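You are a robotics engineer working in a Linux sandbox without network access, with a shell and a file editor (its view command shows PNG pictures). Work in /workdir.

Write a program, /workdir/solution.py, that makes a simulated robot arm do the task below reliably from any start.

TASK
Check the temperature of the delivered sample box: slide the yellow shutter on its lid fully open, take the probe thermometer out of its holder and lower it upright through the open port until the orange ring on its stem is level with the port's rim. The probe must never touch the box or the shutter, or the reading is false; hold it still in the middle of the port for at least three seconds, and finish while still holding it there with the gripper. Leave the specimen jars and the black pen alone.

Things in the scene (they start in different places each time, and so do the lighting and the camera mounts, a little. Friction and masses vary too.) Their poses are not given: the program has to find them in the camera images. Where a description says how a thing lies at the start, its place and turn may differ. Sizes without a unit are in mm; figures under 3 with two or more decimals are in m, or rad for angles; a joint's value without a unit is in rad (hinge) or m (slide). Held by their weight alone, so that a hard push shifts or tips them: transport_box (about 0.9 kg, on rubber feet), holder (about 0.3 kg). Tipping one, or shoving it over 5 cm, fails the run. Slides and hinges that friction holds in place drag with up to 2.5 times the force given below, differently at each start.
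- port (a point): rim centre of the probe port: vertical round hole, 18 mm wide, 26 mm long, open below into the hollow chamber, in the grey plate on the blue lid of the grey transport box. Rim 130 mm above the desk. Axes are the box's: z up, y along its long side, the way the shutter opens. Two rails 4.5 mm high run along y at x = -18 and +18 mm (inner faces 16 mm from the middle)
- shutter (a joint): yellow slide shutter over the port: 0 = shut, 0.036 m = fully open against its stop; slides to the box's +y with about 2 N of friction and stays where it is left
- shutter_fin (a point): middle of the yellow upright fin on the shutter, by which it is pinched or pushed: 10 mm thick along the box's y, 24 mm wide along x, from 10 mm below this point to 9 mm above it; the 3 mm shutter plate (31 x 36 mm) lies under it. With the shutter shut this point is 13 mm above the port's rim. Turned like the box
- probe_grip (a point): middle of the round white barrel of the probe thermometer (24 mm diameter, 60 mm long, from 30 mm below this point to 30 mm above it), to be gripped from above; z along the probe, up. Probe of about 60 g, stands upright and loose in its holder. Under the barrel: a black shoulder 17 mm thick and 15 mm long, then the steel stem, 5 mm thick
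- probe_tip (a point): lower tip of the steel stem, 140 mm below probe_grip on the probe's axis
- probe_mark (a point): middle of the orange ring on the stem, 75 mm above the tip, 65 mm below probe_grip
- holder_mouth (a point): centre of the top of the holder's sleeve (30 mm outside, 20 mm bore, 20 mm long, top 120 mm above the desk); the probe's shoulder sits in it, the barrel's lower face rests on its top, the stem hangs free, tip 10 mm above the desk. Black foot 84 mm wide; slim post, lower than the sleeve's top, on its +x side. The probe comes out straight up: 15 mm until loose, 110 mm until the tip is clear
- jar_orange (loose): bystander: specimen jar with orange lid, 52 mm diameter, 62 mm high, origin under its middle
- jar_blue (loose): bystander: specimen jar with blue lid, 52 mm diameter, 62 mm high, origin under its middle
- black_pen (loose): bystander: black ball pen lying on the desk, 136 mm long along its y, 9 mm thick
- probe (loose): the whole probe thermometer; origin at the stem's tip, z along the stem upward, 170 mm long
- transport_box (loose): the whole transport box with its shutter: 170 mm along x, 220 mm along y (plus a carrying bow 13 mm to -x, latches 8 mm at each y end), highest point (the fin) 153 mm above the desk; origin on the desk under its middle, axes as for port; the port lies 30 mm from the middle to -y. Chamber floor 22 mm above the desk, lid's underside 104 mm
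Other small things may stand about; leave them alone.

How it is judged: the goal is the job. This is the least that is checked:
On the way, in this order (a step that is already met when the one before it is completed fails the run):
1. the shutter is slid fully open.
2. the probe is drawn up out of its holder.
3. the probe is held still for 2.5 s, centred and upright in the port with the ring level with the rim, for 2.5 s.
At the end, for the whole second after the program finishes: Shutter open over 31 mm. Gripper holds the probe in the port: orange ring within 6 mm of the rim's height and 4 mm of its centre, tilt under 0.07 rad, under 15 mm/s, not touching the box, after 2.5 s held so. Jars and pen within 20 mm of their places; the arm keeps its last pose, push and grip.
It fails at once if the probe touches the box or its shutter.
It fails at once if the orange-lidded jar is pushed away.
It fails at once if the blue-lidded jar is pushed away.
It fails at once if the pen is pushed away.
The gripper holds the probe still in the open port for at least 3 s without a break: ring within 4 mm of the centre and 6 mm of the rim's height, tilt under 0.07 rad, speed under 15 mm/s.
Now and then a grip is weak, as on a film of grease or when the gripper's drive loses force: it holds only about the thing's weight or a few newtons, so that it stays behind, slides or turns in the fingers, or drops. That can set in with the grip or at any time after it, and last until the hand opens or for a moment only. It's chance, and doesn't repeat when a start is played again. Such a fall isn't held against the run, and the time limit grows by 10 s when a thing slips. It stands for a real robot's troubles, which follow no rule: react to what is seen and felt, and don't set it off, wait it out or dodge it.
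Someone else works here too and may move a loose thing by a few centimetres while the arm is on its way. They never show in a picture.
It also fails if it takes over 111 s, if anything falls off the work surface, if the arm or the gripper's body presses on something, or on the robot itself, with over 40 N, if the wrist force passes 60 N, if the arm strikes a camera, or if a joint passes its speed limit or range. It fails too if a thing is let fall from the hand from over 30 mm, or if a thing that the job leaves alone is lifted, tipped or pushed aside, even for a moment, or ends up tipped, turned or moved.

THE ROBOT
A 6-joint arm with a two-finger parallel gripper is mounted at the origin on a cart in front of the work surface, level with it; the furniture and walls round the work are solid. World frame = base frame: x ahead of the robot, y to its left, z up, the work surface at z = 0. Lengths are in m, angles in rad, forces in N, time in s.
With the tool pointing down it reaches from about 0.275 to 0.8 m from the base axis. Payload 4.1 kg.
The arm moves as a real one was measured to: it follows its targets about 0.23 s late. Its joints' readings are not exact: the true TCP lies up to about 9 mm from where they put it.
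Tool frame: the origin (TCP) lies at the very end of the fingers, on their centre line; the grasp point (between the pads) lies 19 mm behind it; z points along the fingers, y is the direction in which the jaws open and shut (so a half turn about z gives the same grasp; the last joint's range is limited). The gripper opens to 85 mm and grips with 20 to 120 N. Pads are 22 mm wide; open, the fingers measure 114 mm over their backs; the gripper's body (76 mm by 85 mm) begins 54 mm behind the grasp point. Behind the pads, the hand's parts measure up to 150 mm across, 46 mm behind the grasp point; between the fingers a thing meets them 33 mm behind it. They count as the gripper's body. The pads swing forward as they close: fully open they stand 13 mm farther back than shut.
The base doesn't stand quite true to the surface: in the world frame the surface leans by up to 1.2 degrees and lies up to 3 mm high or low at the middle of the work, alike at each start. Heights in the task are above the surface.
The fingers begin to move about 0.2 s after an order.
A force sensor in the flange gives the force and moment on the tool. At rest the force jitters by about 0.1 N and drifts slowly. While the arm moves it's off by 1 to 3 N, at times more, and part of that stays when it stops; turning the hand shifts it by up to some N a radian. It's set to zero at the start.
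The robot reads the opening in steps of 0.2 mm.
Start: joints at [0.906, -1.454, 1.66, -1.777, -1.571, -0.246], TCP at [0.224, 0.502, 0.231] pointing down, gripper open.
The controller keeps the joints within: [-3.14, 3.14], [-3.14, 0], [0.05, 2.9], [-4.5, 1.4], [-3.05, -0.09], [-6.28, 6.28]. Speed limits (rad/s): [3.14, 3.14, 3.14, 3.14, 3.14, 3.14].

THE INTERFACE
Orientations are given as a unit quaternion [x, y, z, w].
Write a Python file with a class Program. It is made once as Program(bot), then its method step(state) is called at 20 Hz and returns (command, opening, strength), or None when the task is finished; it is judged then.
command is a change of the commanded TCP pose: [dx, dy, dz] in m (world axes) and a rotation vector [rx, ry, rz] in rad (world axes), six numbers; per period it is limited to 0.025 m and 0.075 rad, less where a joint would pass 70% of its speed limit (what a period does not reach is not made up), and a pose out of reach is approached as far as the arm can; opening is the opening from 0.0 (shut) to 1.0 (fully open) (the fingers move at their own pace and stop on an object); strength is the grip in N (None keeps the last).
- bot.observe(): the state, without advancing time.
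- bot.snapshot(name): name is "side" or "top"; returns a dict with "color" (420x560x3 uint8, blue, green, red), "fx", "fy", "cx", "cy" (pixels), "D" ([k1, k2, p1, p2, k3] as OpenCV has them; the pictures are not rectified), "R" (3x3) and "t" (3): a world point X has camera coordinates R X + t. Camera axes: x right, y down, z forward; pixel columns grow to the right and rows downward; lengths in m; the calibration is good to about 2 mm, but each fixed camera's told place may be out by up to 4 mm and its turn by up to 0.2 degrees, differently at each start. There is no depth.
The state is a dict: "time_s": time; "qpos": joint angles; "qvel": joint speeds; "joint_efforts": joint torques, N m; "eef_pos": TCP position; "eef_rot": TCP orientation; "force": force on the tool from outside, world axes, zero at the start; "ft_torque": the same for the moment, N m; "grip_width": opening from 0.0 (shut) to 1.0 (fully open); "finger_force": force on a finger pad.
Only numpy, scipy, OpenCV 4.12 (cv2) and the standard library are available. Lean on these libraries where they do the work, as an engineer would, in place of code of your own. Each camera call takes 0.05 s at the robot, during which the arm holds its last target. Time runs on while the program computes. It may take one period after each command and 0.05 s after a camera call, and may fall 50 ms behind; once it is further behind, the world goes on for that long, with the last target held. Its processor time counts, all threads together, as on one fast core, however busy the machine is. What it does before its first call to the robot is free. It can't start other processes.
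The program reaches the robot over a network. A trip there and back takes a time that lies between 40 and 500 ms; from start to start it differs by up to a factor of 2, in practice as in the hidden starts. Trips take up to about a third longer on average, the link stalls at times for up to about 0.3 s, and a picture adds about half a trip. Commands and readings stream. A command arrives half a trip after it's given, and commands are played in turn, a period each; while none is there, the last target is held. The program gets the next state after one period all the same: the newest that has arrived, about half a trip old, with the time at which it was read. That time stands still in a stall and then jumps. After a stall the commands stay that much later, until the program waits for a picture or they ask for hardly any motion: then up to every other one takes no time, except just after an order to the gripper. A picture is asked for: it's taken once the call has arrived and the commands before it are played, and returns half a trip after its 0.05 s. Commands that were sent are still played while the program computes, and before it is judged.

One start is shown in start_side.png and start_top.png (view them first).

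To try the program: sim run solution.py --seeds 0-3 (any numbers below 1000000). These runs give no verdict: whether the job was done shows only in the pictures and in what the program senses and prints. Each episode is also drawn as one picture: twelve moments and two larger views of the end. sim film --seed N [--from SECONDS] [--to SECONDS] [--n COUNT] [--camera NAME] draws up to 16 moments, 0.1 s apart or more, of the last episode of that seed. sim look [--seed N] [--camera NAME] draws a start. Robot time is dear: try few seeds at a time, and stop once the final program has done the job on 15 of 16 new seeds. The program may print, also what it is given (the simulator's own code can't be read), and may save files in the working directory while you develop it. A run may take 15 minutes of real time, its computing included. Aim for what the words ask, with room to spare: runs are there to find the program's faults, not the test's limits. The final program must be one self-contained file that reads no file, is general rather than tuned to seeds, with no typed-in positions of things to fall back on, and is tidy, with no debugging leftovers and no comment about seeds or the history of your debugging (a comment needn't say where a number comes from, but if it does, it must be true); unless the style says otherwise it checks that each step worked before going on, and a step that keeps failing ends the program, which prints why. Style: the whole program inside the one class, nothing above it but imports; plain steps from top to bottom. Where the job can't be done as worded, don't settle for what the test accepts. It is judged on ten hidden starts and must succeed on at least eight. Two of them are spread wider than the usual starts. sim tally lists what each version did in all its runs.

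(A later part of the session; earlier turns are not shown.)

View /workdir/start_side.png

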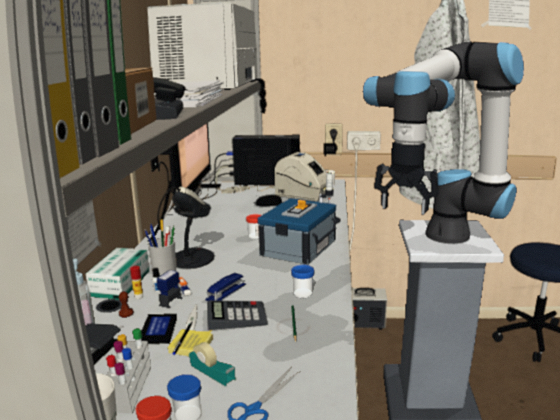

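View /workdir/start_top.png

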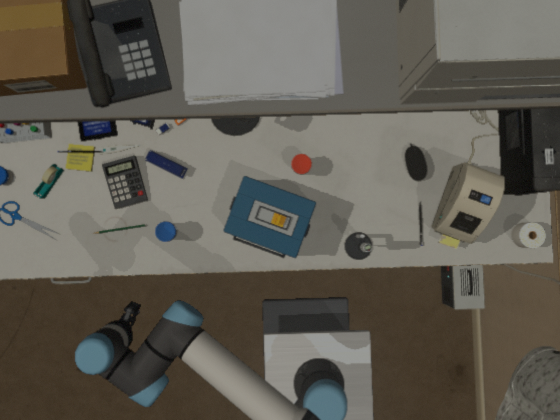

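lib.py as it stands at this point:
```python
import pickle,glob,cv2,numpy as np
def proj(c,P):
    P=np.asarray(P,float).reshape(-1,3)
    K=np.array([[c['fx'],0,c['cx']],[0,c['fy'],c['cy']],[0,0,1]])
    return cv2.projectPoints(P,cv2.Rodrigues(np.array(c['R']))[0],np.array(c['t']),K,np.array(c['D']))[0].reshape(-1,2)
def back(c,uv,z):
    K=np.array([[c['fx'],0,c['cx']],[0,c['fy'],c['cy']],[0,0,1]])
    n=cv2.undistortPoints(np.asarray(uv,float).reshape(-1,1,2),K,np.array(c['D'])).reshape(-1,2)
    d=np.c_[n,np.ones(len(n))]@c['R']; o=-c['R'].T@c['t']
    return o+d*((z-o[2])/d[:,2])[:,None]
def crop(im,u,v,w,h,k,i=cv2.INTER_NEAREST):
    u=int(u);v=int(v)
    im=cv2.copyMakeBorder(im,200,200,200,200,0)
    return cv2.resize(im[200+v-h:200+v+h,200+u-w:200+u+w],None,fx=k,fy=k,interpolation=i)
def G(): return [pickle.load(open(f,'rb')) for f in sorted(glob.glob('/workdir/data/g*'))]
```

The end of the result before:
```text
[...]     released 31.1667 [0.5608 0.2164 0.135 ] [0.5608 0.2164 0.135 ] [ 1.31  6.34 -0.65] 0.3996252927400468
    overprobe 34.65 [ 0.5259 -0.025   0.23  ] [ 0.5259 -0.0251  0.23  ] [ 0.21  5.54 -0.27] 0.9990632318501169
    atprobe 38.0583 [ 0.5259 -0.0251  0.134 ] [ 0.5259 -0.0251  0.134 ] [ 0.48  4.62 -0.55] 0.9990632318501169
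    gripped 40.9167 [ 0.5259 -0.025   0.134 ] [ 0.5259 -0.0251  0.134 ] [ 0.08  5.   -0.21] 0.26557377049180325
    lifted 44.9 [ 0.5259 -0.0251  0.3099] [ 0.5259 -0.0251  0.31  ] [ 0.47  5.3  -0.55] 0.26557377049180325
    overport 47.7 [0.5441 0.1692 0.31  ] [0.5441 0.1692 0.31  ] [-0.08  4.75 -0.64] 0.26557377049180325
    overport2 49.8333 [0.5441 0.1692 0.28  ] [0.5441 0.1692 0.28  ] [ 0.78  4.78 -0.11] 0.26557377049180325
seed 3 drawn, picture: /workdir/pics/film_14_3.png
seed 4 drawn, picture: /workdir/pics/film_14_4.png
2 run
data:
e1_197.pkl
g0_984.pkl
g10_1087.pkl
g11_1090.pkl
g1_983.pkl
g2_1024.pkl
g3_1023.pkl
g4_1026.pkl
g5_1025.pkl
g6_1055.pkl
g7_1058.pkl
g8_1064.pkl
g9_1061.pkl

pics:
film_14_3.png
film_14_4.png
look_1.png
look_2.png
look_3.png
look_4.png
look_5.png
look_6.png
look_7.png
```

```bash
cd /workdir; python3 -c "
from lib import *
L,P=pickle.load(open('data/e1_197.pkl','rb'))
S=[];T=[]
for p in P:
    e=p['st']['eef_pos']
    for cam,out,w,k in (('side',S,50,4),('top',T,100,2)):
        im=p[cam]['color']; u,v=proj(p[cam],e-[0,0,.02])[0]
        c=crop(im,u,v,w,w,k,cv2.INTER_CUBIC); q=(proj(p[cam],e)[0]-[int(u)-w,int(v)-w]+.5)*k
        cv2.circle(c,tuple(q.astype(int)),2,(0,255,0),-1); cv2.putText(c,p['tag'],(5,15),0,.6,(0,0,255),2); out.append(c)
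for n,o in (('s',S),('t',T)):
    o+= [o[0]*0]*(16-len(o))
    cv2.imwrite(n+'.png',np.vstack([np.hstack(o[i:i+4]) for i in range(0,16,4)]))
np.set_printoptions(suppress=True,linewidth=200)
for i,l in enumerate(L):
    if l['tag'] in('slide','close','grip','release') and i%3==0 or l['tag']=='touch' and i%2==0 or l['tag']=='lift' and i%3==0: print(l['tag'],round(l['time_s'],2),(l['eef_pos']*1e3).round(1),(l['cmd']*1e3).round(1),l['force'].round(2),l['ft_torque'].round(3),round(l['grip_width']*85,1),round(l['finger_force'],1))
"
```

View /workdir/s.png

View /workdir/t.png

```text
touch 7.21 [492.3 187.6 150. ] [492.3 187.6 149.7] [1.64 5.31 0.51] [ 0.189 -0.047 -0.054] 0.0 0.0
touch 7.28 [492.3 187.6 150. ] [492.3 187.6 149.2] [1.87 5.4  0.17] [ 0.176 -0.041 -0.049] 0.0 0.0
touch 7.37 [492.3 187.6 150. ] [492.3 187.6 148.7] [1.89 5.63 0.58] [ 0.186 -0.047 -0.053] 0.0 0.0
touch 7.49 [492.3 187.6 150. ] [492.3 187.6 148.2] [1.79 5.52 0.23] [ 0.18  -0.041 -0.055] 0.0 0.0
touch 7.6 [492.3 187.6 149.9] [492.3 187.6 147.7] [1.92 5.69 0.36] [ 0.186 -0.042 -0.06 ] 0.0 0.0
touch 7.71 [492.3 187.6 149.6] [492.3 187.6 147.2] [1.91 5.68 0.58] [ 0.178 -0.045 -0.054] 0.0 0.0
touch 7.8 [492.3 187.6 149.2] [492.3 187.6 146.7] [ 2.22  6.12 -0.15] [ 0.195 -0.06  -0.058] 0.0 0.0
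touch 7.91 [492.3 187.6 148.7] [492.3 187.6 146.2] [ 1.96  6.61 -0.17] [ 0.214 -0.061 -0.06 ] 0.0 0.0
touch 8.01 [492.3 187.6 148.2] [492.3 187.6 145.7] [1.87 6.72 0.1 ] [ 0.214 -0.064 -0.069] 0.0 0.0
touch 8.11 [492.3 187.6 147.7] [492.3 187.6 145.2] [ 1.56  6.45 -0.1 ] [ 0.213 -0.042 -0.055] 0.0 0.0
touch 8.19 [492.3 187.6 147.3] [492.3 187.6 144.7] [ 1.86  6.56 -0.12] [ 0.215 -0.055 -0.066] 0.0 0.0
touch 8.29 [492.3 187.6 146.8] [492.3 187.6 144.2] [1.63 6.67 0.15] [ 0.217 -0.041 -0.068] 0.0 0.0
touch 8.37 [492.3 187.6 146.4] [492.3 187.6 143.7] [ 1.79  6.89 -0.01] [ 0.216 -0.05  -0.067] 0.0 0.0
touch 8.51 [492.3 187.6 145.7] [492.3 187.6 143.2] [ 1.63  6.9  -0.21] [ 0.214 -0.047 -0.057] 0.0 0.0
touch 8.6 [492.3 187.6 145.2] [492.3 187.6 142.7] [ 1.55  5.9  -0.37] [ 0.207 -0.049 -0.065] 0.0 0.0
touch 8.71 [492.3 187.6 144.7] [492.3 187.6 142.2] [1.67 6.02 0.23] [ 0.187 -0.051 -0.068] 0.0 0.0
touch 8.78 [492.3 187.6 144.3] [492.3 187.6 141.7] [1.68 6.12 0.4 ] [ 0.191 -0.042 -0.06 ] 0.0 0.0
touch 8.91 [492.3 187.6 143.7] [492.3 187.6 141.2] [1.69 5.96 0.67] [ 0.185 -0.042 -0.056] 0.0 0.0
touch 9.0 [492.3 187.6 143.2] [492.3 187.6 140.7] [ 1.73  5.63 -0.06] [ 0.191 -0.043 -0.057] 0.0 0.0
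touch 9.09 [492.3 187.6 142.7] [492.3 187.6 140.2] [1.61 5.67 0.52] [ 0.184 -0.044 -0.056] 0.0 0.0
touch 9.21 [492.3 187.6 142.1] [492.3 187.6 139.7] [1.34 6.46 1.24] [ 0.208 -0.021 -0.058] 0.0 0.0
touch 9.3 [492.3 187.6 141.7] [492.3 187.6 139.2] [1.27 5.9  0.43] [ 0.19  -0.024 -0.061] 0.0 0.0
touch 9.41 [492.3 187.6 141.2] [492.3 187.6 138.7] [1.16 6.44 0.67] [ 0.205 -0.033 -0.061] 0.0 0.0
touch 9.5 [492.3 187.6 140.7] [492.3 187.6 138.2] [1.31 5.81 0.6 ] [ 0.193 -0.027 -0.063] 0.0 0.0
touch 9.61 [492.3 187.6 140.1] [492.3 187.6 137.7] [1.57 5.46 0.28] [ 0.183 -0.04  -0.053] 0.0 0.0
touch 9.7 [492.3 187.6 139.7] [492.3 187.6 137.2] [1.6  5.91 0.61] [ 0.188 -0.046 -0.052] 0.0 0.0
touch 9.8 [492.3 187.6 139.2] [492.3 187.6 136.7] [1.86 5.54 0.38] [ 0.181 -0.057 -0.052] 0.0 0.0
touch 9.89 [492.3 187.6 138.7] [492.3 187.6 136.2] [1.32 5.58 0.51] [ 0.189 -0.047 -0.063] 0.0 0.0
touch 9.99 [492.3 187.6 138.2] [492.3 187.6 135.7] [1.64 6.07 0.65] [ 0.188 -0.054 -0.058] 0.0 0.0
touch 10.11 [492.3 187.6 137.6] [492.3 187.6 135.2] [ 1.61  6.2  -0.22] [ 0.203 -0.043 -0.068] 0.0 0.0
touch 10.21 [492.3 187.6 137.1] [492.3 187.6 134.7] [1.76 6.57 0.51] [ 0.214 -0.035 -0.067] 0.0 0.0
touch 10.3 [492.3 187.6 136.7] [492.3 187.6 134.2] [0.99 6.28 0.32] [ 0.194 -0.023 -0.056] 0.0 0.0
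touch 10.4 [492.3 187.6 136.2] [492.3 187.6 133.6] [0.93 6.52 0.54] [ 0.195 -0.028 -0.066] 0.0 0.0
touch 10.5 [492.3 187.6 135.6] [492.3 187.6 133.1] [0.67 5.74 0.54] [ 0.19  -0.015 -0.055] 0.0 0.0
touch 10.61 [492.3 187.6 135.1] [492.3 187.6 132.6] [1.11 6.62 0.73] [ 0.203 -0.012 -0.071] 0.0 0.0
touch 10.71 [492.3 187.6 134.6] [492.3 187.6 132.1] [1.27 6.31 0.2 ] [ 0.198 -0.038 -0.069] 0.0 0.0
touch 10.79 [492.2 187.6 134.2] [492.3 187.6 131.6] [ 0.97  6.   -0.28] [ 0.202 -0.025 -0.07 ] 0.0 0.0
touch 10.91 [492.3 187.6 133.6] [492.3 187.6 131.1] [0.99 6.57 0.45] [ 0.205 -0.026 -0.072] 0.0 0.0
touch 11.0 [492.3 187.6 133.1] [492.3 187.6 130.6] [1.62 6.54 0.08] [ 0.202 -0.032 -0.066] 0.0 0.0
touch 11.11 [492.3 187.6 132.6] [492.3 187.6 130.1] [1.23 6.21 0.1 ] [ 0.209 -0.035 -0.061] 0.0 0.0
touch 11.21 [492.3 187.6 132.1] [492.3 187.6 129.6] [1.17 6.37 0.45] [ 0.206 -0.026 -0.064] 0.0 0.0
touch 11.29 [492.3 187.6 131.7] [492.3 187.6 129.1] [1.02 6.75 0.47] [ 0.21  -0.024 -0.068] 0.0 0.0
touch 11.39 [492.3 187.6 131.2] [492.3 187.6 128.6] [0.74 6.79 0.38] [ 0.219 -0.019 -0.076] 0.0 0.0
touch 11.51 [492.3 187.6 130.6] [492.3 187.6 128.1] [1.48 6.68 0.3 ] [ 0.205 -0.031 -0.067] 0.0 0.0
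touch 11.61 [492.3 187.6 130.1] [492.3 187.6 127.6] [1.17 6.34 0.26] [ 0.215 -0.034 -0.066] 0.0 0.0
touch 11.71 [492.3 187.6 129.6] [492.3 187.6 127.1] [2.15 6.41 0.05] [ 0.209 -0.043 -0.068] 0.0 0.0
touch 11.79 [492.3 187.6 129.2] [492.3 187.6 126.6] [1.76 6.3  0.26] [ 0.204 -0.044 -0.062] 0.0 0.0
touch 11.89 [492.3 187.6 128.7] [492.3 187.6 126.1] [1.64 6.14 0.53] [ 0.205 -0.05  -0.062] 0.0 0.0
touch 11.98 [492.3 187.6 128.2] [492.3 187.6 125.6] [1.74 6.36 0.39] [ 0.208 -0.042 -0.064] 0.0 0.0
touch 12.11 [492.3 187.6 127.6] [492.3 187.6 125.1] [1.82 6.08 0.05] [ 0.197 -0.059 -0.064] 0.0 0.0
touch 12.21 [492.3 187.6 127.1] [492.3 187.6 124.6] [1.3  6.6  0.08] [ 0.22  -0.053 -0.065] 0.0 0.0
touch 12.3 [492.3 187.6 126.6] [492.3 187.6 124.1] [1.67 6.13 0.02] [ 0.198 -0.066 -0.065] 0.0 0.0
touch 12.41 [492.3 187.6 126.1] [492.3 187.6 123.6] [1.66 6.58 0.81] [ 0.22  -0.041 -0.061] 0.0 0.0
touch 12.51 [492.3 187.6 125.6] [492.3 187.6 123.1] [2.11 6.29 0.38] [ 0.211 -0.049 -0.065] 0.0 0.0
touch 12.59 [492.3 187.6 125.1] [492.3 187.6 122.6] [1.49 6.72 0.29] [ 0.22  -0.036 -0.058] 0.0 0.0
touch 12.71 [492.3 187.6 124.6] [492.3 187.6 122.1] [1.23 6.44 0.43] [ 0.198 -0.029 -0.063] 0.0 0.0
touch 12.81 [492.2 187.6 124. ] [492.3 187.6 121.6] [1.56 5.88 0.65] [ 0.203 -0.036 -0.059] 0.0 0.0
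touch 12.91 [492.3 187.6 123.6] [492.3 187.6 121.1] [1.14 6.01 0.27] [ 0.205 -0.04  -0.064] 0.0 0.0
touch 12.97 [492.3 187.6 123.2] [492.3 187.6 120.6] [1.33 5.98 0.62] [ 0.193 -0.029 -0.066] 0.0 0.0
touch 13.08 [492.3 187.6 122.7] [492.3 187.6 120.1] [0.01 6.47 3.37] [ 0.149  0.263 -0.074] 0.0 1.5
touch 13.2 [492.3 187.6 122.5] [492.3 187.6 119.8] [-4.31  5.53 12.54] [-0.088  1.554 -0.082] 0.0 5.9
touch 13.27 [492.4 187.6 122.4] [492.3 187.6 119.8] [-7.28  5.03 17.63] [-0.205  2.227 -0.077] 0.0 8.2
touch 13.41 [492.5 187.6 122.2] [492.3 187.6 119.8] [-12.11   4.23  27.58] [-0.482  3.684 -0.079] 0.0 13.3
touch 13.49 [492.5 187.7 122.1] [492.3 187.6 119.8] [-15.47   3.68  33.16] [-0.636  4.522 -0.09 ] 0.0 16.2
touch 13.59 [492.5 187.6 122. ] [492.3 187.6 119.8] [-18.19   3.44  37.8 ] [-0.774  5.19  -0.091] 0.0 18.4
touch 13.71 [492.6 187.7 122. ] [492.3 187.6 119.8] [-19.19   3.26  40.09] [-0.842  5.531 -0.102] 0.0 19.6
touch 13.8 [492.6 187.7 122. ] [492.3 187.6 119.8] [-19.55   3.04  40.78] [-0.868  5.641 -0.095] 0.0 20.0
touch 13.89 [492.6 187.7 122. ] [492.3 187.6 119.8] [-19.57   2.9   41.13] [-0.871  5.699 -0.101] 0.0 20.1
touch 13.97 [492.6 187.7 122. ] [492.3 187.6 119.8] [-19.82   3.18  41.1 ] [-0.883  5.719 -0.101] 0.0 20.2
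touch 14.1 [492.6 187.6 122. ] [492.3 187.6 119.8] [-20.18   2.77  41.22] [-0.876  5.733 -0.102] 0.0 20.2
close 20.5 [546.8 176.8 135. ] [546.8 176.8 135. ] [1.5  6.   0.48] [ 0.212 -0.035 -0.064] 42.6 0.0
close 20.64 [546.8 176.8 135. ] [546.8 176.8 135. ] [1.58 6.43 0.23] [ 0.21  -0.031 -0.066] 42.6 0.0
close 20.8 [546.8 176.8 135. ] [546.8 176.8 135. ] [1.49 6.06 0.29] [ 0.2   -0.044 -0.066] 40.0 0.0
close 20.93 [546.8 176.8 135. ] [546.8 176.8 135. ] [1.57 6.1  0.14] [ 0.207 -0.031 -0.054] 21.9 0.0
close 21.1 [546.8 177.  135.1] [546.8 176.8 135. ] [1.78 8.45 0.72] [ 0.654 -0.217  0.012] 9.2 22.0
close 21.25 [546.9 177.  135.1] [546.8 176.8 135. ] [1.6  8.26 0.67] [ 0.646 -0.214  0.006] 9.2 22.0
close 21.4 [546.8 177.  135.1] [546.8 176.8 135. ] [1.45 8.17 0.42] [ 0.651 -0.208  0.003] 9.2 22.0
close 21.52 [546.9 177.  135.1] [546.8 176.8 135. ] [1.63 8.26 0.52] [ 0.648 -0.215  0.012] 9.2 22.0
close 21.69 [546.9 177.  135.1] [546.8 176.8 135. ] [1.39 8.43 0.76] [ 0.648 -0.207  0.011] 9.2 22.0
close 21.82 [546.9 177.  135.1] [546.8 176.8 135. ] [1.74 8.24 0.56] [ 0.647 -0.213  0.012] 9.2 22.0
close 22.0 [546.8 177.  135.1] [546.8 176.8 135. ] [1.76 8.25 0.82] [ 0.659 -0.211  0.011] 9.2 22.0
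close 22.14 [546.9 177.  135.1] [546.8 176.8 135. ] [1.9  8.49 0.68] [ 0.65  -0.202 -0.001] 9.2 22.0
close 22.3 [546.9 177.  135.1] [546.8 176.8 135. ] [1.55 8.53 0.59] [ 0.655 -0.215  0.003] 9.2 22.0
slide 23.24 [546.8 177.  135.1] [547.1 177.5 135. ] [1.71 8.13 0.77] [ 0.646 -0.208  0.009] 9.2 22.0
slide 23.42 [546.9 177.  135.1] [547.5 178.7 135. ] [1.34 8.46 0.39] [ 0.661 -0.205  0.015] 9.2 22.0
slide 23.55 [546.8 177.1 135.1] [547.9 179.8 135. ] [0.97 7.57 1.24] [0.405 0.017 0.001] 9.2 22.1
slide 23.72 [547.  177.4 135. ] [548.3 181.  135. ] [-2.12  3.05  3.  ] [-0.704  0.816  0.   ] 9.2 22.3
slide 23.87 [547.3 178.4 135. ] [548.7 182.1 135. ] [-1.92  2.99  2.87] [-0.698  0.845 -0.004] 9.2 22.3
slide 24.02 [547.7 179.5 135. ] [549.1 183.3 135. ] [-2.13  3.17  2.8 ] [-0.69   0.868 -0.014] 9.2 22.3
slide 24.12 [548.  180.3 135. ] [549.5 184.4 135. ] [-1.91  2.98  2.74] [-0.713  0.852  0.011] 9.2 22.3
slide 24.31 [548.5 181.6 135. ] [549.9 185.5 135. ] [-1.94  3.2   2.42] [-0.688  0.853 -0.005] 9.2 22.2
slide 24.46 [548.8 182.8 135. ] [550.3 186.7 135. ] [-1.88  3.27  1.77] [-0.677  0.876 -0.001] 9.2 22.2
slide 24.6 [549.2 183.8 135. ] [550.7 187.8 135. ] [-2.06  3.41  1.54] [-0.679  0.877 -0.001] 9.2 22.2
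slide 24.76 [549.6 185.  134.9] [551.1 189.  135. ] [-1.23  3.32  1.95] [-0.681  0.882  0.004] 9.2 22.2
slide 24.92 [550.  186.2 134.9] [551.5 190.1 135. ] [-2.44  3.    0.82] [-0.668  0.893 -0.007] 9.2 22.2
slide 25.06 [550.4 187.3 134.9] [551.9 191.3 135. ] [-2.23  2.81  1.5 ] [-0.677  0.903 -0.003] 9.2 22.2
slide 25.21 [550.8 188.4 134.9] [552.3 192.4 135. ] [-1.77  3.45  1.2 ] [-0.681  0.903 -0.005] 9.2 22.1
slide 25.35 [551.1 189.5 134.9] [552.7 193.5 135. ] [-2.21  2.81  0.83] [-0.697  0.915 -0.004] 9.2 22.1
slide 25.51 [551.6 190.7 134.9] [553.1 194.7 135. ] [-2.29  2.44  0.47] [-0.685  0.909 -0.003] 9.2 22.1
slide 25.67 [552.  191.9 134.8] [553.5 195.8 135. ] [-1.63  2.99  0.64] [-0.668  0.926 -0.002] 9.2 22.1
slide 25.81 [552.3 193.  134.8] [553.9 197.  135. ] [-2.27  3.06  0.98] [-0.671  0.931  0.002] 9.2 22.1
slide 25.95 [552.7 194.1 134.8] [554.3 198.1 135. ] [-2.22  3.16  1.14] [-0.659  0.951 -0.007] 9.2 22.1
slide 26.1 [553.1 195.2 134.8] [554.7 199.3 135. ] [-2.19  3.35  0.61] [-0.657  0.947 -0.002] 9.2 22.0
slide 26.24 [553.5 196.3 134.8] [555.1 200.4 135. ] [-1.92  3.15  0.05] [-0.668  0.946  0.005] 9.2 22.0
slide 26.4 [553.9 197.5 134.8] [555.5 201.5 135. ] [-3.14  2.69 -0.68] [-0.643  0.97   0.005] 9.2 22.0
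slide 26.57 [554.3 198.8 134.7] [555.9 202.7 135. ] [-2.84  2.83 -0.16] [-0.673  0.984 -0.003] 9.2 22.0
slide 26.71 [554.7 199.8 134.7] [556.3 203.8 135. ] [-2.47  3.38 -0.22] [-0.655  0.986 -0.008] 9.2 22.0
slide 26.87 [555.1 201.  134.7] [556.7 205.  135. ] [-2.91  3.71 -0.75] [-0.652  1.004 -0.013] 9.2 22.0
slide 27.02 [555.4 202.1 134.7] [557.1 206.1 135. ] [-2.68  3.23 -1.  ] [-0.648  1.    -0.01 ] 9.2 21.9
slide 27.16 [555.8 203.1 134.7] [557.5 207.2 135. ] [-2.03  3.86 -0.5 ] [-0.672  0.917 -0.012] 9.2 21.9
slide 27.32 [556.4 204.3 134.6] [558.  208.4 135. ] [-0.1   2.65 -1.86] [-0.745  0.391 -0.037] 9.2 21.7
slide 27.47 [556.8 205.4 134.6] [558.4 209.5 135. ] [ 0.09  2.58 -2.6 ] [-0.725  0.307 -0.051] 9.2 21.7
slide 27.58 [557.1 206.3 134.6] [558.8 210.7 135. ] [ 0.01  2.92 -2.21] [-0.728  0.297 -0.048] 9.2 21.7
slide 27.77 [557.6 207.7 134.6] [559.2 211.8 135. ] [-0.1   2.51 -3.14] [-0.695  0.276 -0.055] 9.2 21.6
slide 27.9 [557.9 208.7 134.6] [559.6 213.  135. ] [-0.18  3.05 -2.81] [-0.668  0.28  -0.069] 9.2 21.6
slide 28.06 [558.4 210.  134.6] [560.  214.1 135. ] [-0.23  3.15 -3.7 ] [-0.639  0.259 -0.059] 9.2 21.6
slide 28.22 [558.8 211.2 134.5] [560.4 215.2 135. ] [ 0.33  3.11 -4.46] [-0.618  0.247 -0.068] 9.2 21.6
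slide 28.32 [559.1 212.  134.5] [560.8 216.4 135. ] [ 0.5   2.69 -3.74] [-0.599  0.229 -0.067] 9.2 21.6
slide 28.48 [559.5 213.1 134.5] [560.8 216.4 135. ] [ 0.64  3.06 -3.89] [-0.582  0.221 -0.057] 9.2 21.5
slide 28.66 [559.9 214.6 134.5] [560.8 216.4 135. ] [ 0.2   3.45 -3.78] [-0.539  0.224 -0.061] 9.2 21.5
slide 28.77 [560.2 215.4 134.5] [560.8 216.4 135. ] [ 0.44  3.66 -4.62] [-0.503  0.216 -0.072] 9.2 21.5
slide 28.97 [560.4 215.9 134.5] [560.8 216.4 135. ] [ 0.02  3.49 -4.21] [-0.507  0.225 -0.069] 9.2 21.5
slide 29.12 [560.4 216.  134.5] [560.8 216.4 135. ] [ 0.3   4.03 -4.42] [-0.48   0.214 -0.079] 9.2 21.5
slide 29.27 [560.5 216.1 134.5] [560.8 216.4 135. ] [ 0.18  4.13 -4.29] [-0.498  0.219 -0.069] 9.2 21.5
release 30.22 [560.5 216.1 134.5] [560.8 216.4 135. ] [ 0.19  3.97 -4.74] [-0.5    0.221 -0.076] 9.2 21.5
release 30.37 [560.5 216.1 134.5] [560.8 216.4 135. ] [ 0.09  3.93 -4.74] [-0.49   0.22  -0.076] 9.2 21.5
release 30.51 [560.5 216.1 134.5] [560.8 216.4 135. ] [ 0.1   3.92 -4.45] [-0.49   0.223 -0.078] 9.2 21.5
release 30.66 [560.7 216.3 134.8] [560.8 216.4 135. ] [ 1.35  6.84 -0.37] [ 0.233 -0.062 -0.062] 17.4 0.0
release 30.81 [560.8 216.4 135. ] [560.8 216.4 135. ] [ 1.07  6.36 -0.32] [ 0.224 -0.042 -0.066] 34.0 0.0
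release 30.97 [560.8 216.4 135. ] [560.8 216.4 135. ] [ 1.57  6.8  -0.39] [ 0.212 -0.041 -0.076] 34.0 0.0
release 31.11 [560.8 216.4 135. ] [560.8 216.4 135. ] [ 1.54  6.67 -0.64] [ 0.226 -0.045 -0.067] 34.0 0.0
grip 38.97 [525.9 -25.1 134. ] [525.9 -25.1 134. ] [ 0.47  4.72 -0.45] [ 0.165 -0.014 -0.05 ] 84.9 0.0
grip 39.12 [525.9 -25.  134. ] [525.9 -25.1 134. ] [ 0.47  4.82 -0.05] [ 0.171 -0.023 -0.039] 84.9 0.0
grip 39.26 [525.9 -25.1 134. ] [525.9 -25.1 134. ] [ 0.5   4.64 -0.18] [ 0.168 -0.017 -0.036] 84.9 0.0
grip 39.41 [525.9 -25.1 134. ] [525.9 -25.1 134. ] [ 0.34  4.48 -0.38] [ 0.165 -0.006 -0.045] 78.5 0.0
grip 39.56 [525.9 -25.1 134. ] [525.9 -25.1 134. ] [ 0.4   5.03 -0.22] [ 0.164 -0.01  -0.041] 57.6 0.0
grip 39.71 [525.9 -25.1 134. ] [525.9 -25.1 134. ] [ 0.49  4.75 -0.3 ] [ 0.163 -0.019 -0.041] 34.6 0.0
grip 39.84 [526.  -25.  134.1] [525.9 -25.1 134. ] [ 0.27  6.06 -1.26] [ 0.419  0.017 -0.041] 22.6 58.7
grip 39.98 [525.9 -25.  134. ] [525.9 -25.1 134. ] [ 0.52  5.89 -0.03] [ 0.274  0.025 -0.045] 22.6 58.6
grip 40.17 [525.9 -25.  134. ] [525.9 -25.1 134. ] [ 0.32  5.67 -0.53] [ 0.275  0.028 -0.045] 22.6 58.6
grip 40.29 [525.9 -25.  134. ] [525.9 -25.1 134. ] [-0.26  5.48 -0.27] [ 0.277  0.019 -0.053] 22.6 58.6
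grip 40.46 [525.9 -25.  134. ] [525.9 -25.1 134. ] [ 0.09  5.39 -0.45] [ 0.27   0.035 -0.043] 22.6 58.6
grip 40.62 [525.9 -25.  134. ] [525.9 -25.1 134. ] [ 0.24  5.1  -0.17] [ 0.263  0.03  -0.042] 22.6 58.6
grip 40.74 [525.9 -25.  134. ] [525.9 -25.1 134. ] [-0.18  5.13 -0.34] [ 0.279  0.016 -0.042] 22.6 58.6
grip 40.92 [525.9 -25.  134. ] [525.9 -25.1 134. ] [ 0.08  5.   -0.21] [ 0.268  0.016 -0.044] 22.6 58.6
lift 41.82 [525.9 -25.  134. ] [525.9 -25.1 136.3] [ 0.5   5.5  -0.67] [ 0.273  0.021 -0.043] 22.6 58.6
lift 42.01 [525.9 -25.  134. ] [525.9 -25.1 142.9] [ 0.24  5.39 -0.07] [ 0.271  0.009 -0.043] 22.6 58.7
lift 42.15 [525.8 -25.  134.3] [525.9 -25.1 153.1] [ 0.1   4.99 -1.14] [ 0.245  0.007 -0.043] 22.6 58.7
lift 42.31 [525.8 -25.  136.9] [525.9 -25.1 166.1] [ 0.64  5.42 -0.26] [ 0.243 -0.012 -0.041] 22.6 58.7
lift 42.42 [525.9 -25.  141.3] [525.9 -25.1 181.4] [ 0.46  5.63 -1.36] [ 0.253  0.002 -0.045] 22.6 58.7
lift 42.58 [525.9 -25.  150.6] [525.9 -25.1 198.3] [ 0.25  3.7  -0.76] [ 0.154 -0.004 -0.05 ] 22.6 58.7
lift 42.76 [526.  -25.1 164.8] [525.9 -25.1 216. ] [ 1.25  5.1  -1.07] [ 0.172 -0.015 -0.051] 22.6 58.7
lift 42.88 [526.1 -25.1 176.9] [525.9 -25.1 234. ] [ 1.18  4.63 -0.72] [ 0.173 -0.01  -0.037] 22.6 58.7
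lift 43.02 [526.1 -25.1 191.2] [525.9 -25.1 251.5] [ 0.37  4.51 -0.94] [ 0.181 -0.032 -0.037] 22.6 58.7
lift 43.19 [526.2 -25.1 211.3] [525.9 -25.1 267.9] [-0.27  4.34 -2.04] [ 0.176 -0.03  -0.04 ] 22.6 58.7
lift 43.36 [526.2 -25.1 231. ] [525.9 -25.1 282.5] [ 0.27  3.91 -0.74] [ 0.156 -0.005 -0.044] 22.6 58.7
lift 43.48 [526.2 -25.1 245.5] [525.9 -25.1 294.7] [ 0.94  4.88 -1.45] [ 0.177 -0.033 -0.032] 22.6 58.7
lift 43.65 [526.2 -25.1 263.9] [525.9 -25.1 303.7] [-0.07  4.57 -0.67] [ 0.171 -0.    -0.04 ] 22.6 58.7
lift 43.81 [526.1 -25.1 279.4] [525.9 -25.1 308.9] [ 1.74  5.32 -0.8 ] [ 0.175 -0.028 -0.043] 22.6 58.7
lift 43.96 [526.1 -25.1 291.8] [525.9 -25.1 310. ] [ 1.48  5.04 -0.76] [ 0.172 -0.031 -0.032] 22.6 58.7
lift 44.1 [526.  -25.1 300.7] [525.9 -25.1 310. ] [ 1.35  5.69 -1.14] [ 0.173 -0.031 -0.052] 22.6 58.7
lift 44.25 [526.  -25.1 306.5] [525.9 -25.1 310. ] [-0.05  4.96 -1.69] [ 0.18  -0.008 -0.044] 22.6 58.7
lift 44.4 [526.  -25.1 308.9] [525.9 -25.1 310. ] [ 0.02  5.57 -1.08] [ 0.189  0.003 -0.052] 22.6 58.7
lift 44.54 [525.9 -25.  309.6] [525.9 -25.1 310. ] [-0.04  5.24 -0.39] [ 0.184  0.005 -0.043] 22.6 58.7
lift 44.67 [525.9 -25.1 309.8] [525.9 -25.1 310. ] [ 0.55  5.34 -0.36] [ 0.182 -0.007 -0.047] 22.6 58.7
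lift 44.84 [525.9 -25.1 309.9] [525.9 -25.1 310. ] [ 0.16  5.5  -0.44] [ 0.17  -0.011 -0.048] 22.6 58.7
```

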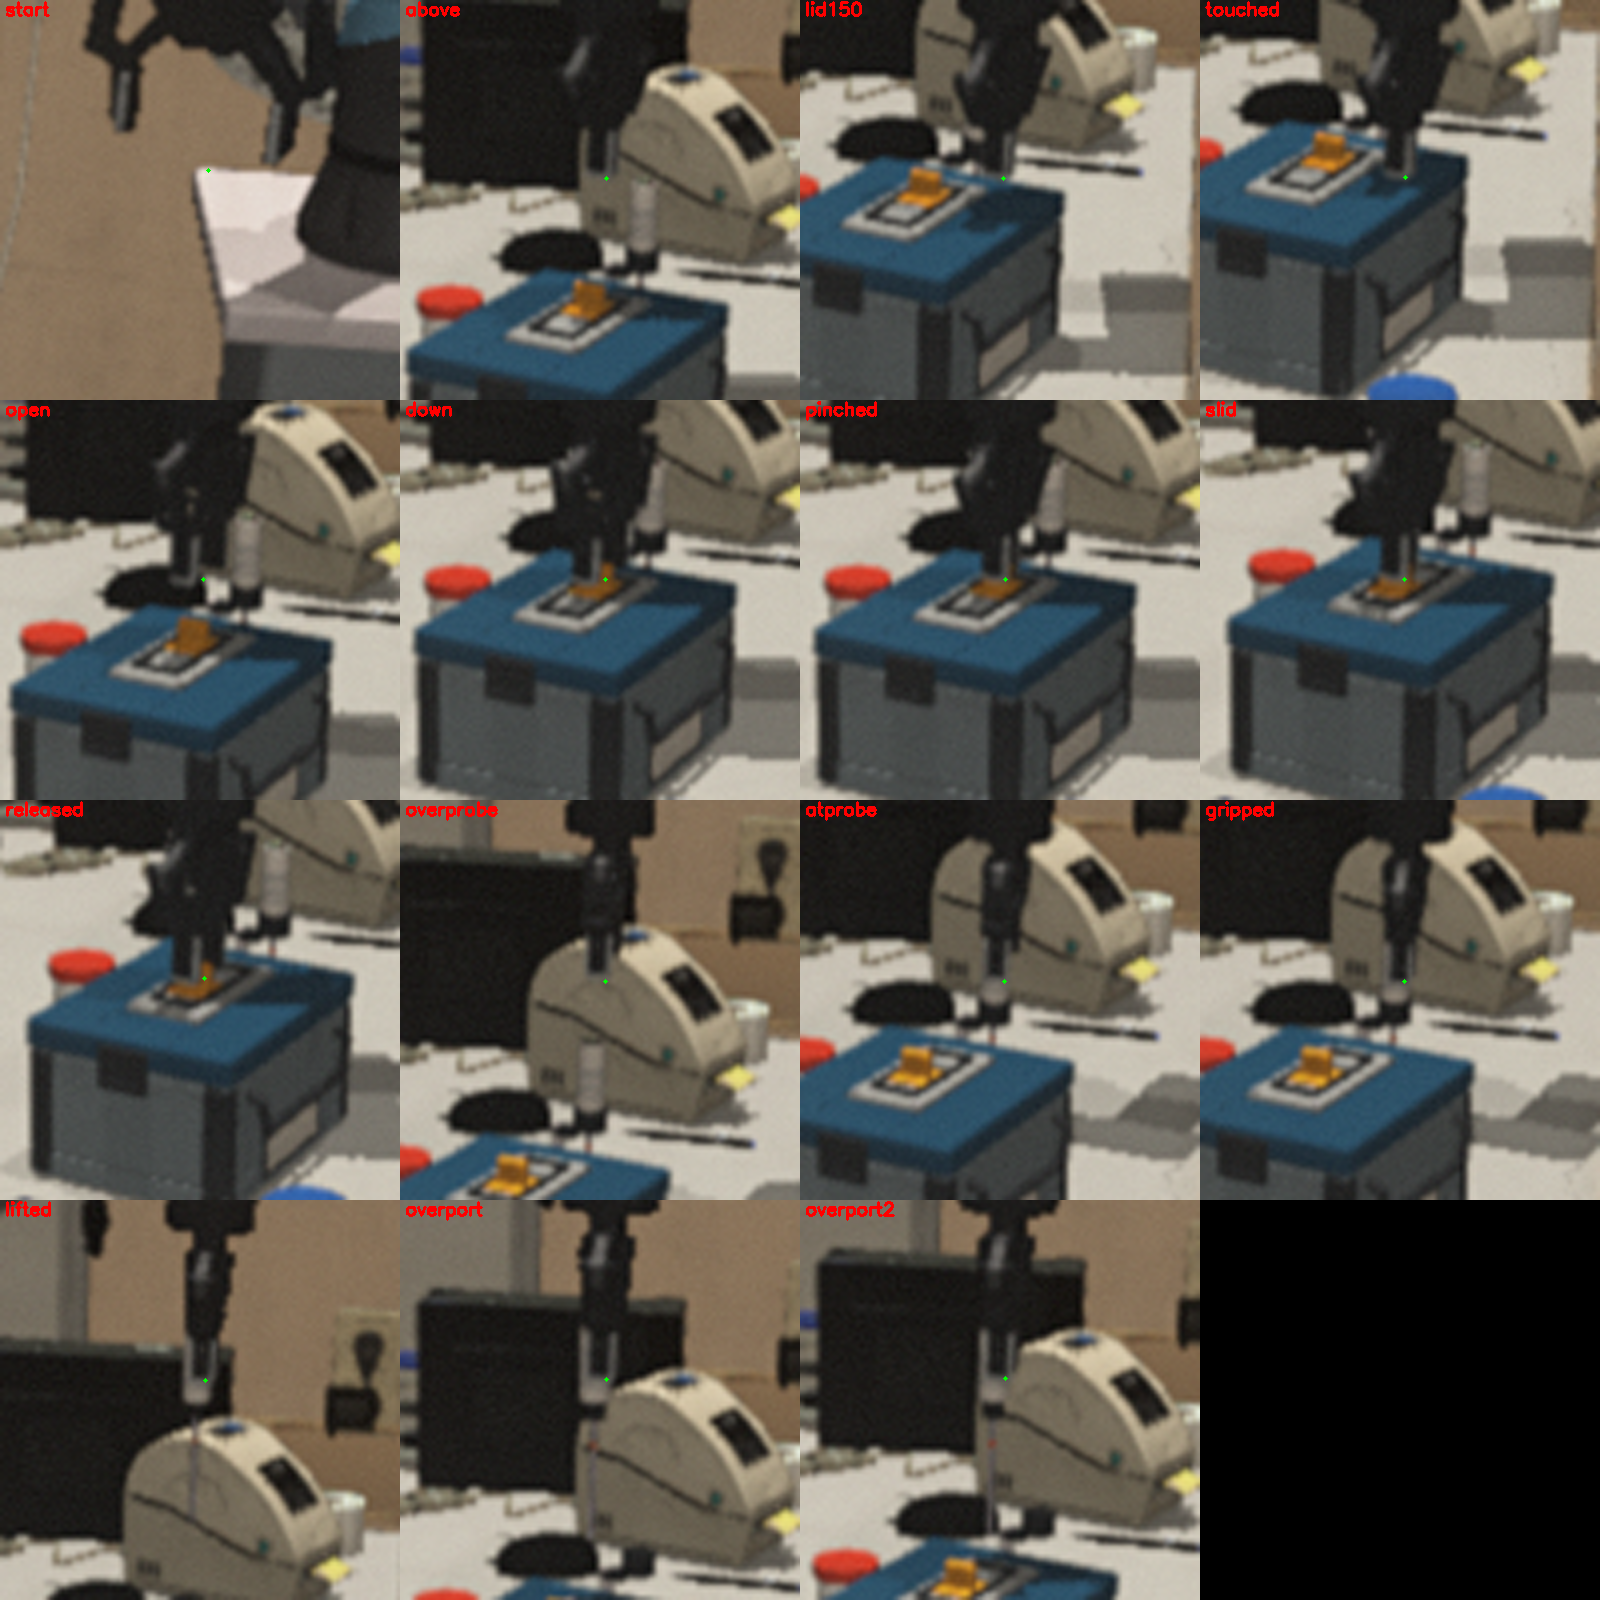

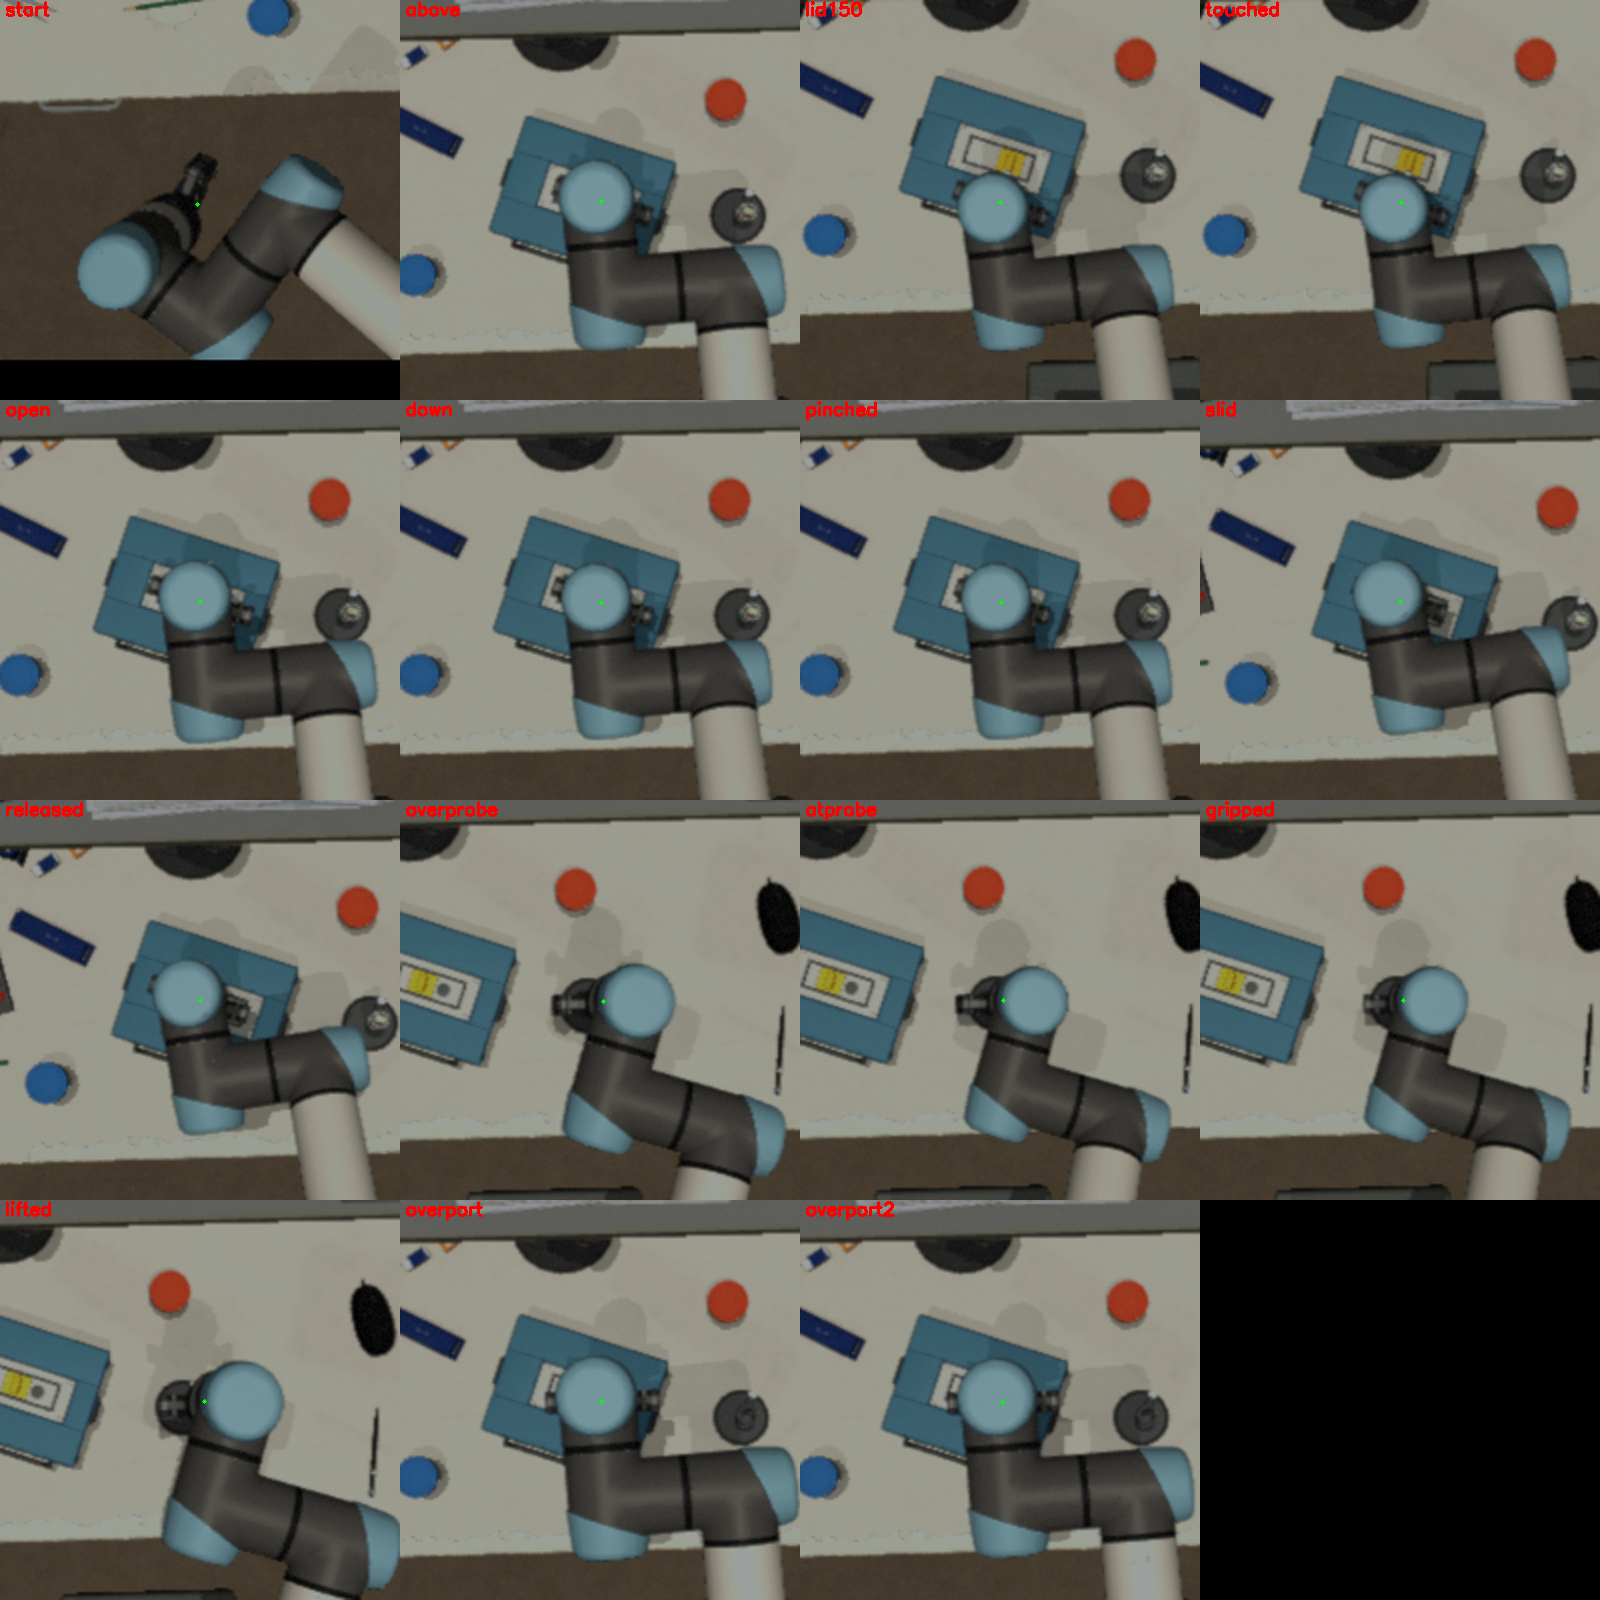

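```bash
cd /workdir; cat > geo2.py <<'E'
from lib import *
from scipy.optimize import least_squares
from scipy.spatial.transform import Rotation as Ro
from scipy.ndimage import map_coordinates
np.set_printoptions(suppress=True,linewidth=200,precision=2)
g=G()
def init(c):
    im=c['color'];hsv=cv2.cvtColor(im,cv2.COLOR_BGR2HSV)
    m=cv2.inRange(hsv,(90,60,40),(110,255,255))
    cs,h=cv2.findContours(m,cv2.RETR_CCOMP,cv2.CHAIN_APPROX_NONE)
    i=max(range(len(cs)),key=lambda i:cv2.contourArea(cs[i]) if h[0][i][2]>=0 else 0)
    r=cv2.minAreaRect(back(c,cs[i][:,0],.128)[:,:2].astype('f')*1000)
    return np.array([r[0][0]/1e3,r[0][1]/1e3,np.radians((r[2]+45)%90-45)])
def world(pose,P,gl):
    R=Ro.from_rotvec([gl[2],-gl[1],0])*Ro.from_euler('z',pose[2])
    return R.apply(P)+[pose[0],pose[1],gl[0]+gl[1]*(pose[0]-.5)+gl[2]*pose[1]]
def model(c,pose,gl):
    zl,px,y0,y1,lx,ly=gl[3:9]
    eye=Ro.from_euler('z',-pose[2]).apply(-c['R'].T@c['t']-[pose[0],pose[1],0])
    P=[];N=[];K=[]
    for k,(x,ya,yb,zt,zb) in enumerate([(lx,-ly,ly,zl,None),(px,y0,y1,.13,zl)]):
        C=np.array([[x,ya],[x,yb],[-x,yb],[-x,ya]])
        for j in range(4):
            a,b=C[j],C[(j+1)%4]; n=np.array([[1,0],[0,1],[-1,0],[0,-1]])[j]
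            near=(eye[:2]-a)@n>0
            if near and zb is None: continue
            s=np.linspace(.12,.88,20)[:,None]
            P.append(np.c_[a+s*(b-a),np.full(20,zb if near else zt)]);N.append(np.tile(np.r_[(b-a)/np.linalg.norm(b-a),0],(20,1)));K+=[k*4+j]*20
    return np.vstack(P),np.vstack(N),np.array(K)
def meas(c,pose,gl,sh,rng):
    P,T,K=model(c,pose,gl); u=proj(c,world(pose,P,gl)); t=proj(c,world(pose,P+T*.001,gl))-u; t/=np.linalg.norm(t,axis=1)[:,None]
    n=np.c_[-t[:,1],t[:,0]]; u=u+sh
    im=c['color'].astype('f'); ch=cv2.GaussianBlur(im[...,0]-im[...,2],(0,0),.5)
    s=np.arange(-rng-.5,rng+.51,.1); q=u[:,None]+s[None,:,None]*n[:,None]
    pr=map_coordinates(ch,[q[...,1],q[...,0]],order=3)
    gr=(pr[:,10:]-pr[:,:-10])*np.where(K<4,-1,1)[:,None]
    i=gr.argmax(1); return u+s[5:-5][i][:,None]*n,n,gr.max(1)>8,K
poses=np.array([np.r_[init(d['top']),0,0] for d in g]); gl=np.array([0,0,0,.126,.032,-.077,.057,.085,.11])
for it,rng in enumerate([4,3,1.5,1.5]):
    M=[[meas(d[cn],p,gl,p[3:]*(cn=='side'),rng) for cn in('top','side')] for d,p in zip(g,poses)]
    p0=poses.copy()
    def res(x,split=False):
        gl=x[:9];ps=x[9:].reshape(-1,5);r=[];tab=[]
        for d,p,m,pp in zip(g,ps,M,p0):
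            row=np.full(16,np.nan)
            for k,(cn,(q,n,ok,K)) in enumerate(zip(('top','side'),m)):
                P,_,K2=model(d[cn],np.r_[pp[:3]],gl)
                if len(P)!=len(q): P=model(d[cn],pp,gl0)[0]
                e=((q-proj(d[cn],world(p,P,gl))-p[3:]*k)*n).sum(1); r.append(e*ok)
                for j in set(K): row[k*8+j]=np.median(e[K==j])
            r.append(p[3:]*.3);tab.append(row)
        return np.array(tab) if split else np.concatenate(r)
    gl0=gl.copy()
    x=least_squares(res,np.r_[gl,poses.ravel()],loss='soft_l1',f_scale=.3,x_scale='jac',max_nfev=8).x
    gl=x[:9];poses=x[9:].reshape(-1,5);print(gl*1e3)
print(res(x,True));print(poses*[1e3,1e3,57.3,1,1])
E
time python3 geo2.py
```

```text
[ -0.06  -8.59 -11.51 125.91  31.41 -76.64  56.56  83.77 108.8 ]
[  0.73  -7.56 -12.35 125.6   31.41 -76.62  56.47  83.8  108.78]
[ -0.56  -7.41 -12.5  125.96  31.51 -76.65  56.54  83.84 108.85]
[ -0.84  -7.75 -11.74 126.11  31.53 -76.65  56.58  83.85 108.85]
[[-0.09   nan  0.09 -0.3  -0.   -0.1  -0.11  0.01   nan   nan -0.14  0.06  0.02 -0.03  0.24 -0.46]
 [ 0.    0.06 -0.   -0.01 -0.1  -0.1  -0.11 -0.   -0.01   nan   nan  0.1  -0.03  0.02 -0.09 -0.26]
 [-0.11 -0.11  0.   -0.1   0.08  0.1  -0.01  0.1  -0.11   nan   nan  0.08  0.02  0.04 -0.08  0.12]
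 [ 0.11 -0.04  0.19  0.09  0.   -0.   -0.07 -0.05 -0.01   nan   nan  0.24  0.11  0.13 -0.08  0.13]
 [ 0.     nan  0.26 -0.1   0.04  0.01 -0.1   0.01 -0.15   nan  0.05  0.36  0.2  -0.09  0.09 -1.46]
 [ 0.   -0.1   0.05   nan -0.01  0.1  -0.01  0.09 -0.1    nan   nan -0.1   0.16  0.12 -0.03  0.14]
 [-0.1  -0.25 -0.11 -0.11 -0.   -0.   -0.11 -0.11 -0.26   nan   nan -0.2   0.02  0.02 -0.08  0.04]
 [-0.1    nan   nan -0.11 -0.01 -0.09 -0.1   0.    0.     nan   nan  0.16  0.21 -0.13  0.11 -0.81]
 [ 0.   -0.01  0.1  -0.01  0.09  0.04 -0.01 -0.   -0.2    nan   nan -0.13  0.31  0.01  0.1   1.31]
 [-0.     nan  0.16 -0.1   0.08 -0.   -0.1   0.05  0.09   nan   nan  0.2   0.2  -0.18  0.23 -1.  ]
 [-0.     nan  0.11 -0.11  0.09  0.01 -0.1   0.     nan   nan -0.09  0.48  0.05 -0.    0.11 -0.59]
 [-0.01  0.05  0.11  0.1  -0.01 -0.01 -0.11 -0.01   nan   nan -0.4  -0.02 -0.11 -0.09  0.11 -0.18]]
[[ 542.36  -97.67   20.62   -0.38   -1.4 ]
 [ 541.79  128.17  -16.09   -0.08    0.55]
 [ 556.6   182.32  -21.62   -4.61   -0.83]
 [ 507.05  141.43  -22.29    1.32    1.7 ]
 [ 549.62 -159.42    3.99    0.42   -1.67]
 [ 563.34  224.48  -18.86   -0.73    2.11]
 [ 554.28  196.06  -19.54   -2.12    0.68]
 [ 509.33 -144.5    -9.84   -0.72   -0.26]
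 [ 482.28  198.24   -5.63    0.89    0.18]
 [ 482.94  -14.78  -12.52    0.1    -0.58]
 [ 571.09 -137.23   12.65   -0.42    2.16]
 [ 537.62  183.54   13.12   -0.03   -2.39]]

real	0m13.328s
user	0m18.413s
sys	0m0.227s
```

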